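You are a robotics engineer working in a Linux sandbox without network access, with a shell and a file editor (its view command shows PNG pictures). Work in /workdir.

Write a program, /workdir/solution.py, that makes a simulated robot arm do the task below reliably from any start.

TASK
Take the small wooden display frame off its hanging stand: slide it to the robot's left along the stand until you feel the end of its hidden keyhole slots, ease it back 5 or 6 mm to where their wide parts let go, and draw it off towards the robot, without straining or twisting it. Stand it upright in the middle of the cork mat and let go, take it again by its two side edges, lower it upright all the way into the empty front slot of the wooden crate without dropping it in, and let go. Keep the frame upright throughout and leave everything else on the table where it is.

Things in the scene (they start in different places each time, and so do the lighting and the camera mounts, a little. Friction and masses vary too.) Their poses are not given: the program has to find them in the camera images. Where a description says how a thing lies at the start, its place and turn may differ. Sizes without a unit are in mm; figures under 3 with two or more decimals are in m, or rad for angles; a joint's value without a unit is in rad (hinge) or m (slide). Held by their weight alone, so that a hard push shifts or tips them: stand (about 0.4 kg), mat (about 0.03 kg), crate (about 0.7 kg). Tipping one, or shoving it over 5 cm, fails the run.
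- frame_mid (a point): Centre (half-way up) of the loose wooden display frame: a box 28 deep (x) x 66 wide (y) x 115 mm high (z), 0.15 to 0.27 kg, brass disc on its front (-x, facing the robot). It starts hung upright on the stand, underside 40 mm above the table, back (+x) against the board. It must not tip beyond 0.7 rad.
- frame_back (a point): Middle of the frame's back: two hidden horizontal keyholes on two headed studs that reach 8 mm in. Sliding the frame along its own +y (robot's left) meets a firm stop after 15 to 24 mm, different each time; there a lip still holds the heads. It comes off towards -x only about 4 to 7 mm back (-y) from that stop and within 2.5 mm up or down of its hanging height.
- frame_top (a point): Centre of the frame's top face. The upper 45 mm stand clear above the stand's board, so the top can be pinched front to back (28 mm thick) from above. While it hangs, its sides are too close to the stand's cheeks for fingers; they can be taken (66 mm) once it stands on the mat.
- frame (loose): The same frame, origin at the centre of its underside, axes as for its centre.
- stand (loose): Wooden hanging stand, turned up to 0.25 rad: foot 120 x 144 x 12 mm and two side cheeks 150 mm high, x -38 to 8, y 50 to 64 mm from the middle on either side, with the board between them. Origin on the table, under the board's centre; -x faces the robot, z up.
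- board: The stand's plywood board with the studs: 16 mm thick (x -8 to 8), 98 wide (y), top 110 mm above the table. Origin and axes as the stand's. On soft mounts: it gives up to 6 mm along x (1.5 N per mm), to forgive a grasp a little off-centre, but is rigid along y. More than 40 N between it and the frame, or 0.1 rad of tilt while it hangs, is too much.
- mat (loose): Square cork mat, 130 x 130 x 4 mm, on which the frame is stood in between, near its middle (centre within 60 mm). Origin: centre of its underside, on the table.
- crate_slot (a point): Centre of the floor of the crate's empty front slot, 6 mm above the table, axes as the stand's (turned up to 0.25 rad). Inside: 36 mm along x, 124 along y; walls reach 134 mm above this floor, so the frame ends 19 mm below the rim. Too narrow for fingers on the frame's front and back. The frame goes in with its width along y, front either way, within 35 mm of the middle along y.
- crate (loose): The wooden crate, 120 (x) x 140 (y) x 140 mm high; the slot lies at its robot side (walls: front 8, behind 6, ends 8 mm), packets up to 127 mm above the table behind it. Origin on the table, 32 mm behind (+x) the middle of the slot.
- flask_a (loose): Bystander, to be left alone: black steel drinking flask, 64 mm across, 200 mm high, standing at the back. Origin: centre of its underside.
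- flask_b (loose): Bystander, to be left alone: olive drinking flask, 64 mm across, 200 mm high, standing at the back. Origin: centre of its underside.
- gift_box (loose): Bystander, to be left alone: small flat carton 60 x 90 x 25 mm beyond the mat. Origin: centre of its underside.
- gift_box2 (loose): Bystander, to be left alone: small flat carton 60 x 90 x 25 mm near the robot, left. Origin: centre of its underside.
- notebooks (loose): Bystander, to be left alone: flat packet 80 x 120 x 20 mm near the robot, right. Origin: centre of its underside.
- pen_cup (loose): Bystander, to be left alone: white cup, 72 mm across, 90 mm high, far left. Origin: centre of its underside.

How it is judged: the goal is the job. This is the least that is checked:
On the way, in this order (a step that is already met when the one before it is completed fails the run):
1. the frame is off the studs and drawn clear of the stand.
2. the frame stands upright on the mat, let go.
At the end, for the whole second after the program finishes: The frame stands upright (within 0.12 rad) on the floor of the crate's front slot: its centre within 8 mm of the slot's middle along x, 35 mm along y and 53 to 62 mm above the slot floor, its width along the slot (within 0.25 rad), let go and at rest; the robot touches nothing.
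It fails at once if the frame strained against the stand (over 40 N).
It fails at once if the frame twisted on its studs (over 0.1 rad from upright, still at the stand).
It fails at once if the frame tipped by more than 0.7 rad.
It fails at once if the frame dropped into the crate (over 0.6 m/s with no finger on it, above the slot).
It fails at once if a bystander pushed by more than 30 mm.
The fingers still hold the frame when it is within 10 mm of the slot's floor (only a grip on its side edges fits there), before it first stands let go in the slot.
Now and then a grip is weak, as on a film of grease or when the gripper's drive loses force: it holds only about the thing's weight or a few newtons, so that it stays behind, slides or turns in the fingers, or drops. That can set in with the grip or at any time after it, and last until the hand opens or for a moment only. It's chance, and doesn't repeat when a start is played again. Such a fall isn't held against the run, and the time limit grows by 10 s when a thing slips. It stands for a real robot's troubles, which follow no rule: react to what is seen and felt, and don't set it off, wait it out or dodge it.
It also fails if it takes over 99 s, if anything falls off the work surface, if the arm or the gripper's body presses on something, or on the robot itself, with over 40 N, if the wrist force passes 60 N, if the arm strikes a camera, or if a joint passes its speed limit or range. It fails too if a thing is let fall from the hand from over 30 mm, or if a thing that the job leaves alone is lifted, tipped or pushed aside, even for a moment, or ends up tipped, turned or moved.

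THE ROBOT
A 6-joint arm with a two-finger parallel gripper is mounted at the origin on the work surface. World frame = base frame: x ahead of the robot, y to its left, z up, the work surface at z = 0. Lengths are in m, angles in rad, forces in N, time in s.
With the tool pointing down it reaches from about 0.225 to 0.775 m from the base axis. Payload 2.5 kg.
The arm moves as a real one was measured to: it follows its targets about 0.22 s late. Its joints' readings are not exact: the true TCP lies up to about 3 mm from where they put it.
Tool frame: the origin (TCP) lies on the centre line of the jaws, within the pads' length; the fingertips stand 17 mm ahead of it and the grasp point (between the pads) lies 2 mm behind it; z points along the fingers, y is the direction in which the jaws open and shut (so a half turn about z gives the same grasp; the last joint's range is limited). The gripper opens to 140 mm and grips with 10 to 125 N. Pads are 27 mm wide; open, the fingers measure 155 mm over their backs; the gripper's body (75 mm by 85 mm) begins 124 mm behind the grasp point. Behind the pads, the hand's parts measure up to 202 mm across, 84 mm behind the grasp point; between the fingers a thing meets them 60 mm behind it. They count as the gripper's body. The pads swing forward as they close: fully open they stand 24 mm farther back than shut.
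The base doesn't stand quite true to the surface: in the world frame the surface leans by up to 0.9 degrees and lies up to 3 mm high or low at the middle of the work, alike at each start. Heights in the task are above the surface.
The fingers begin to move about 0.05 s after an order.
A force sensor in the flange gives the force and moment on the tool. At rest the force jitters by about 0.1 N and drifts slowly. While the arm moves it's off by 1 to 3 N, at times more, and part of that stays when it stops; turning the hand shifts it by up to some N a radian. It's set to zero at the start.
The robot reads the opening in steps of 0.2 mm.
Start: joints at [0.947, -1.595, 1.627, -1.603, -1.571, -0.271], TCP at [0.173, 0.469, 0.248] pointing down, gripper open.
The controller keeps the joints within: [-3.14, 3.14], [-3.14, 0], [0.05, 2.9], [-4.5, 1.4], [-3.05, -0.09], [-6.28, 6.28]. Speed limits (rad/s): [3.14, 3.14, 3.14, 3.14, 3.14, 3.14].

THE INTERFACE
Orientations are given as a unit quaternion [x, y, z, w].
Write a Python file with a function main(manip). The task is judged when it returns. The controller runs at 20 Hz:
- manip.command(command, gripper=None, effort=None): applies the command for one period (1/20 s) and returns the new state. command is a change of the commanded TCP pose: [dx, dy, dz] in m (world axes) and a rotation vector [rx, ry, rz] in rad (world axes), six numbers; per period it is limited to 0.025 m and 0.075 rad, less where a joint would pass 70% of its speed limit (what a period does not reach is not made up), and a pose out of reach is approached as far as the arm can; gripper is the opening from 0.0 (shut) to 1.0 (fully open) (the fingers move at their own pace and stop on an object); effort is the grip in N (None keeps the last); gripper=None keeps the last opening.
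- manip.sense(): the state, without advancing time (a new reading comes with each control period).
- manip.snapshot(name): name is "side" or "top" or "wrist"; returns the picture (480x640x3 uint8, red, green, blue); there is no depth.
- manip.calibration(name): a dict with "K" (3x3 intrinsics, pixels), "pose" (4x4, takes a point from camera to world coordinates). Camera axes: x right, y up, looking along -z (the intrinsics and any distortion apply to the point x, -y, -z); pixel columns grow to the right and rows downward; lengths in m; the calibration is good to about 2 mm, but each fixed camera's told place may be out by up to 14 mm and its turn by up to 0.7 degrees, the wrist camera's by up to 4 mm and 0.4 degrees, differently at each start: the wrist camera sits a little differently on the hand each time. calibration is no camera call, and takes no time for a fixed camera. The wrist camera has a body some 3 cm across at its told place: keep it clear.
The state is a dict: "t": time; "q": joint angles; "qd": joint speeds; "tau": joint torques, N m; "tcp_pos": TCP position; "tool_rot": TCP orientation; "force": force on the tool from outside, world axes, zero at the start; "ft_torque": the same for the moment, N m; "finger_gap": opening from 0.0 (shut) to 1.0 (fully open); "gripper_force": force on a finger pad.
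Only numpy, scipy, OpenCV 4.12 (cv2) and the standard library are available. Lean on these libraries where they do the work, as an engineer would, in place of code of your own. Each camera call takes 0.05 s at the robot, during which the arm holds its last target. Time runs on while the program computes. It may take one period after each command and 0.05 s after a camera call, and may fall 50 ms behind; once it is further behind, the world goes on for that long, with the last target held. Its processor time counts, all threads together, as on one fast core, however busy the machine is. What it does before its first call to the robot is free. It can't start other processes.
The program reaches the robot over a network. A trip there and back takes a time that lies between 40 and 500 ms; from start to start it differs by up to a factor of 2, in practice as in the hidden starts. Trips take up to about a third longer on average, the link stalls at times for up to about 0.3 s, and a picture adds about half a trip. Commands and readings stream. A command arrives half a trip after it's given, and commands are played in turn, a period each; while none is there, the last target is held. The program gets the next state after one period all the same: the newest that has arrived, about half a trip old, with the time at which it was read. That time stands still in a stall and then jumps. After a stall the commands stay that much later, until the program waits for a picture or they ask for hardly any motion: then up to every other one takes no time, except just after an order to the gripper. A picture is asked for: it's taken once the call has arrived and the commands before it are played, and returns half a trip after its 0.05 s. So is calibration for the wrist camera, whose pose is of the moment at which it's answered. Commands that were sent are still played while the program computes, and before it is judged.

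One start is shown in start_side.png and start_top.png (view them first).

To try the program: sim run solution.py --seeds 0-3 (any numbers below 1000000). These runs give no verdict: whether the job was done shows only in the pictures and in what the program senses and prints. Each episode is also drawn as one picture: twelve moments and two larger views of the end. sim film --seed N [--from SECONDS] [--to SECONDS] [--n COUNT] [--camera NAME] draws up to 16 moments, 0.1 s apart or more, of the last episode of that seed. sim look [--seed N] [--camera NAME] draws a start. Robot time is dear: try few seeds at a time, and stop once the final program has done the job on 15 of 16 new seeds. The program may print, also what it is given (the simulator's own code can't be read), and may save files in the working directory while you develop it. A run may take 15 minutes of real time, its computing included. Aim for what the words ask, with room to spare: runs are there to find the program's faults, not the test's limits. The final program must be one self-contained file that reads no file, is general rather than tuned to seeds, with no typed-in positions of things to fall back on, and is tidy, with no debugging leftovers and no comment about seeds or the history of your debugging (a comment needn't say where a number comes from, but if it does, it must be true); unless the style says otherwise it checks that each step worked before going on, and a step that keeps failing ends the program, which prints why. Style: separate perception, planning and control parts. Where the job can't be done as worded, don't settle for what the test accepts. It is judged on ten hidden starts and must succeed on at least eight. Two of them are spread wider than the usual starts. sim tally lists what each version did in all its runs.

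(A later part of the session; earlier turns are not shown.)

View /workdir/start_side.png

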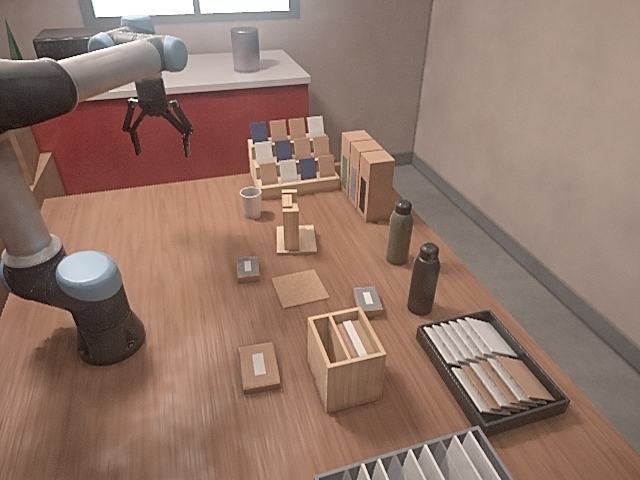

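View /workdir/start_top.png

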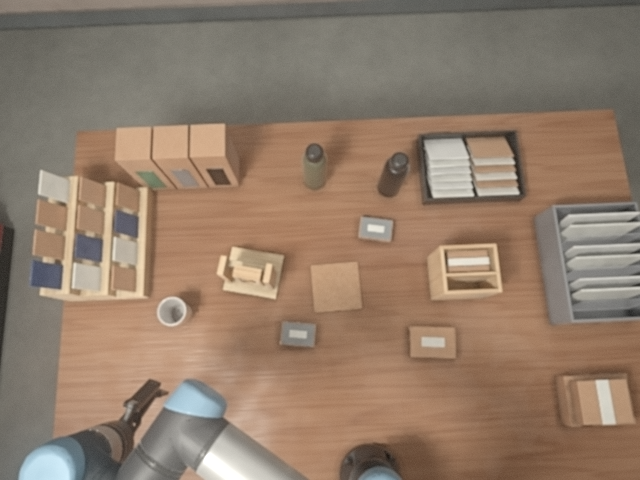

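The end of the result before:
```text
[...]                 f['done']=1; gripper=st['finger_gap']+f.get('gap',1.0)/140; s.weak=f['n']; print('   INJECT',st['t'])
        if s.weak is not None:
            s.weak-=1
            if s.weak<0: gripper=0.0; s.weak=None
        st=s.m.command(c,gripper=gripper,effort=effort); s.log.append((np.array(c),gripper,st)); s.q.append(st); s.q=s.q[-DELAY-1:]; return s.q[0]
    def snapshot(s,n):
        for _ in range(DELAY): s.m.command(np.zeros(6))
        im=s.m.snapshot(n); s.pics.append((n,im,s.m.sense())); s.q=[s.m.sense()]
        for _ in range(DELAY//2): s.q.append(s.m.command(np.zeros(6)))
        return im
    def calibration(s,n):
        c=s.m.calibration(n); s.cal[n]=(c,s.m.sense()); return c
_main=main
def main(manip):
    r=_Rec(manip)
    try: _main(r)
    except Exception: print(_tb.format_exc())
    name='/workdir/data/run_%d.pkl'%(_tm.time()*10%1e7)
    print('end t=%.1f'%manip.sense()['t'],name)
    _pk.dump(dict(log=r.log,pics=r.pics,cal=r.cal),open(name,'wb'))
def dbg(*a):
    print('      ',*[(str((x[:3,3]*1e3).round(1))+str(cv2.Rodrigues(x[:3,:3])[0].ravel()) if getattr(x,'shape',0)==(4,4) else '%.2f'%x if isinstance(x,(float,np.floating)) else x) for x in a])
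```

```bash
cd /workdir && sim run solution.py --seeds 100-103 2>&1 | tail -80
```

```text
seed 100: ran (48.59 s, 2.08 s of it while the program computed)
  peaks (forces smoothed over 0.04 s; joint_speed as a share of its limit): {'wrist_N': 14.68, 'joint_speed': 0.38}
  printed:
    [  9.4 s] Found the stand with the frame, the mat and the crate.
    [ 21.7 s] The frame is off the studs.
    [ 32.2 s] The frame stands on the mat.
    [ 47.2 s] The frame stands in the crate's front slot.
seed 101: ran (47.91 s, 1.55 s of it while the program computed)
  peaks (forces smoothed over 0.04 s; joint_speed as a share of its limit): {'wrist_N': 19.23, 'joint_speed': 0.53}
  printed:
    [  8.6 s] Found the stand with the frame, the mat and the crate.
    [ 21.8 s] The frame is off the studs.
    [ 31.1 s] The frame stands on the mat.
    [ 46.5 s] The frame stands in the crate's front slot.
seed 102: ran (65.46 s, 1.55 s of it while the program computed)
  peaks (forces smoothed over 0.04 s; joint_speed as a share of its limit): {'wrist_N': 10.85, 'joint_speed': 0.35}
  printed:
    [  9.3 s] Found the stand with the frame, the mat and the crate.
    [ 17.0 s] Setback: the grip gave while sliding.
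    [ 38.7 s] The frame is off the studs.
    [ 48.5 s] The frame stands on the mat.
    [ 64.1 s] The frame stands in the crate's front slot.
seed 103: ran (57.39 s, 1.66 s of it while the program computed)
  peaks (forces smoothed over 0.04 s; joint_speed as a share of its limit): {'wrist_N': 15.35, 'joint_speed': 0.48}
  printed:
    [  8.8 s] Found the stand with the frame, the mat and the crate.
    [ 22.2 s] The frame is off the studs.
    [ 31.2 s] The frame stands on the mat.
    [ 35.8 s] Setback: the grip on the frame's sides is not sound.
    [ 56.0 s] The frame stands in the crate's front slot.
seed 100 drawn, picture: /workdir/pics/film_31_100.png
seed 101 drawn, picture: /workdir/pics/film_31_101.png
seed 102 drawn, picture: /workdir/pics/film_31_102.png
seed 103 drawn, picture: /workdir/pics/film_31_103.png
4 run
```

View /workdir/pics/film_31_102.png

View /workdir/pics/film_31_103.png

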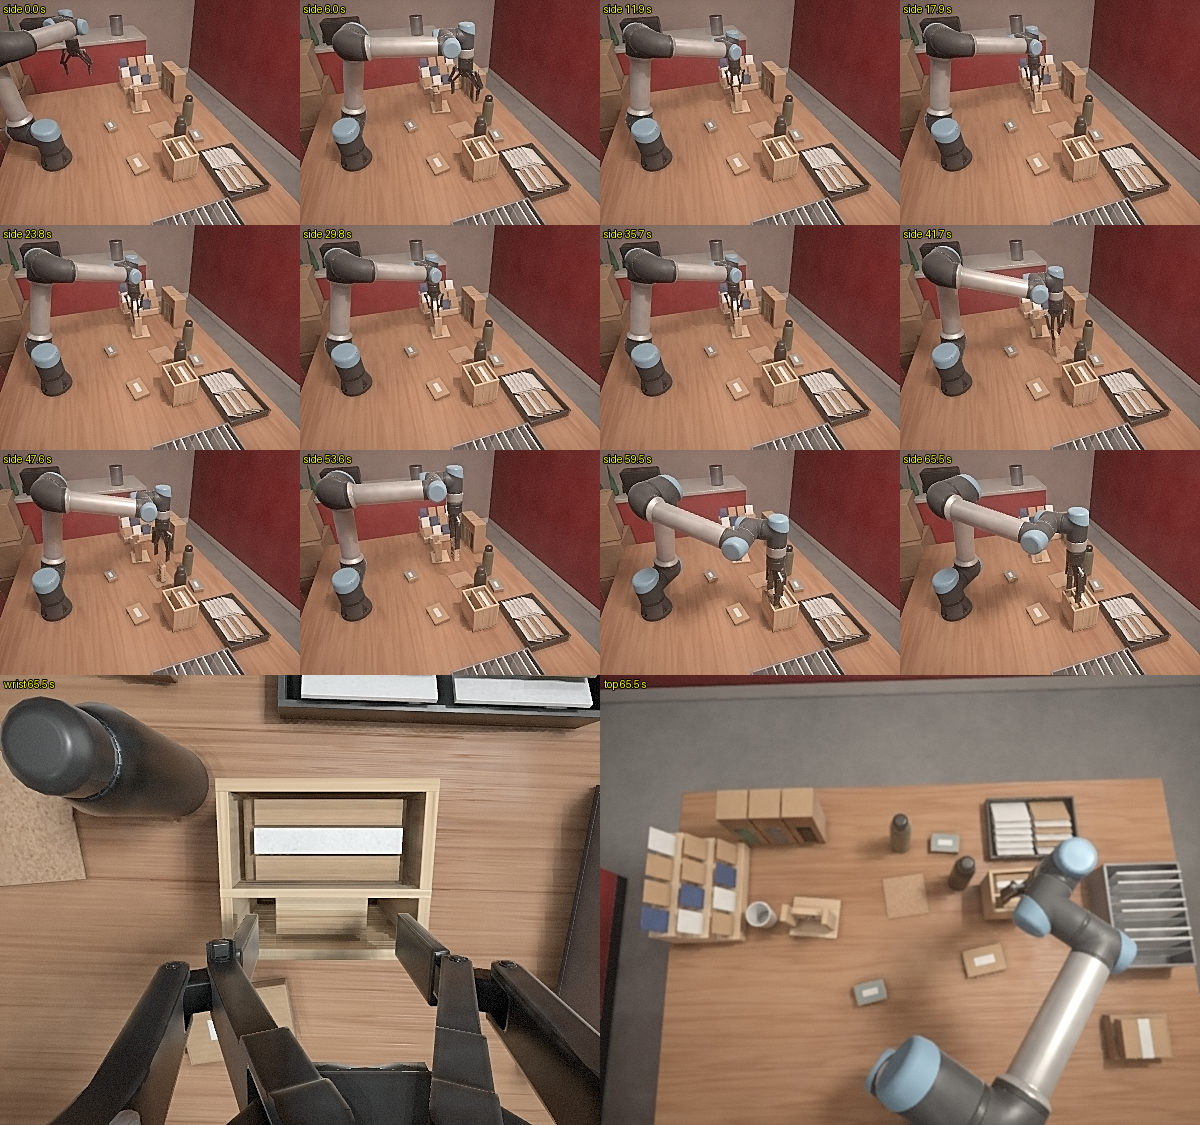

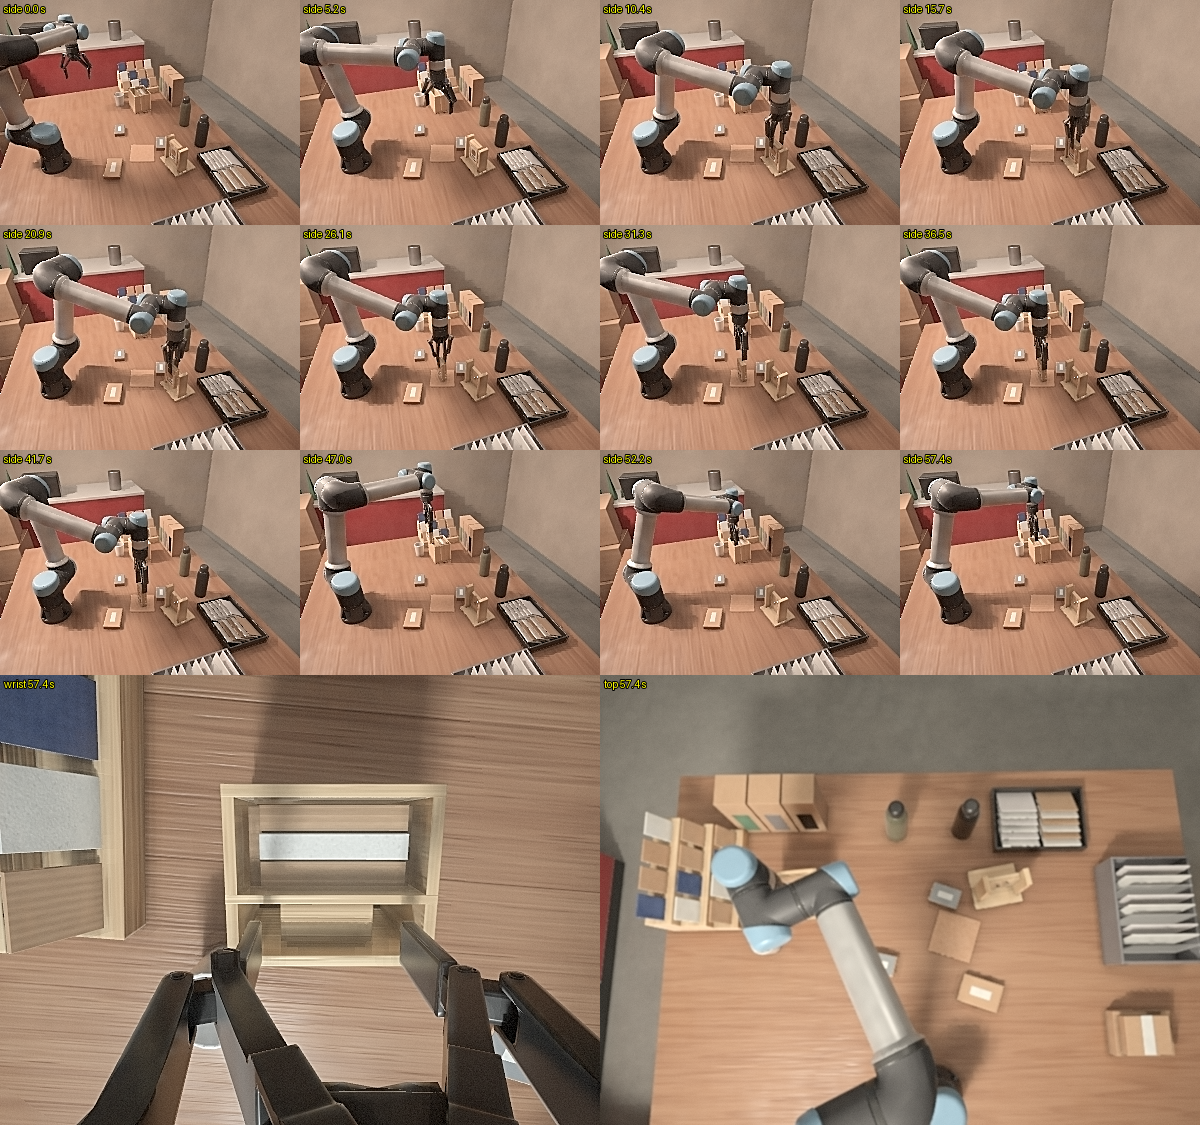

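```bash
cd /workdir && ls pics | head -100; ls data | head -30; ls dev
```

```text
film_10_5.png
film_10_6.png
film_10_7.png
film_10_8.png
film_18_10.png
film_18_11.png
film_18_12.png
film_18_13.png
film_18_14.png
film_18_15.png
film_18_16.png
film_18_17.png
film_19_11.png
film_20_10.png
film_21_18.png
film_22_19.png
film_23_18.png
film_24_20.png
film_25_21.png
film_26_22.png
film_27_23.png
film_2_1.png
film_31_100.png
film_31_101.png
film_31_102.png
film_31_103.png
film_4_2.png
film_4_3.png
film_6_4.png
film_6_5.png
look_1.png
look_2.png
look_3.png
look_4.png
look_5.png
look_6.png
look_7.png
look_8.png
part_0_7.png
part_1_11.png
part_2_11.png
part_3_19.png
part_4_18.png
look
looks.pkl
p0.pkl
p1.pkl
run_2180097.pkl
run_2180106.pkl
run_2185111.pkl
run_2185155.pkl
run_2189374.pkl
run_2189408.pkl
run_2189462.pkl
run_2189718.pkl
run_2192568.pkl
run_2193160.pkl
run_2193209.pkl
run_2193450.pkl
run_2194030.pkl
run_2194074.pkl
run_2194357.pkl
run_2197312.pkl
run_2198000.pkl
run_2198555.pkl
run_2198982.pkl
run_2200218.pkl
run_2201308.pkl
run_2203567.pkl
run_2204594.pkl
run_2209922.pkl
a_head.py
b_perc.py
build.sh
c_plan.py
calib_looks.py
core.py
d_ctrl.py
e_task.py
f1.py
f2.py
f3.py
p0.py
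p1.py
pl.py
rec.py
t1.py
t10.py
t11.py
t2.py
t3.py
t4.py
t5.py
t6.py
t7.py
t8.py
t9.py
try.py
u.py
vw.py
x1.py
```

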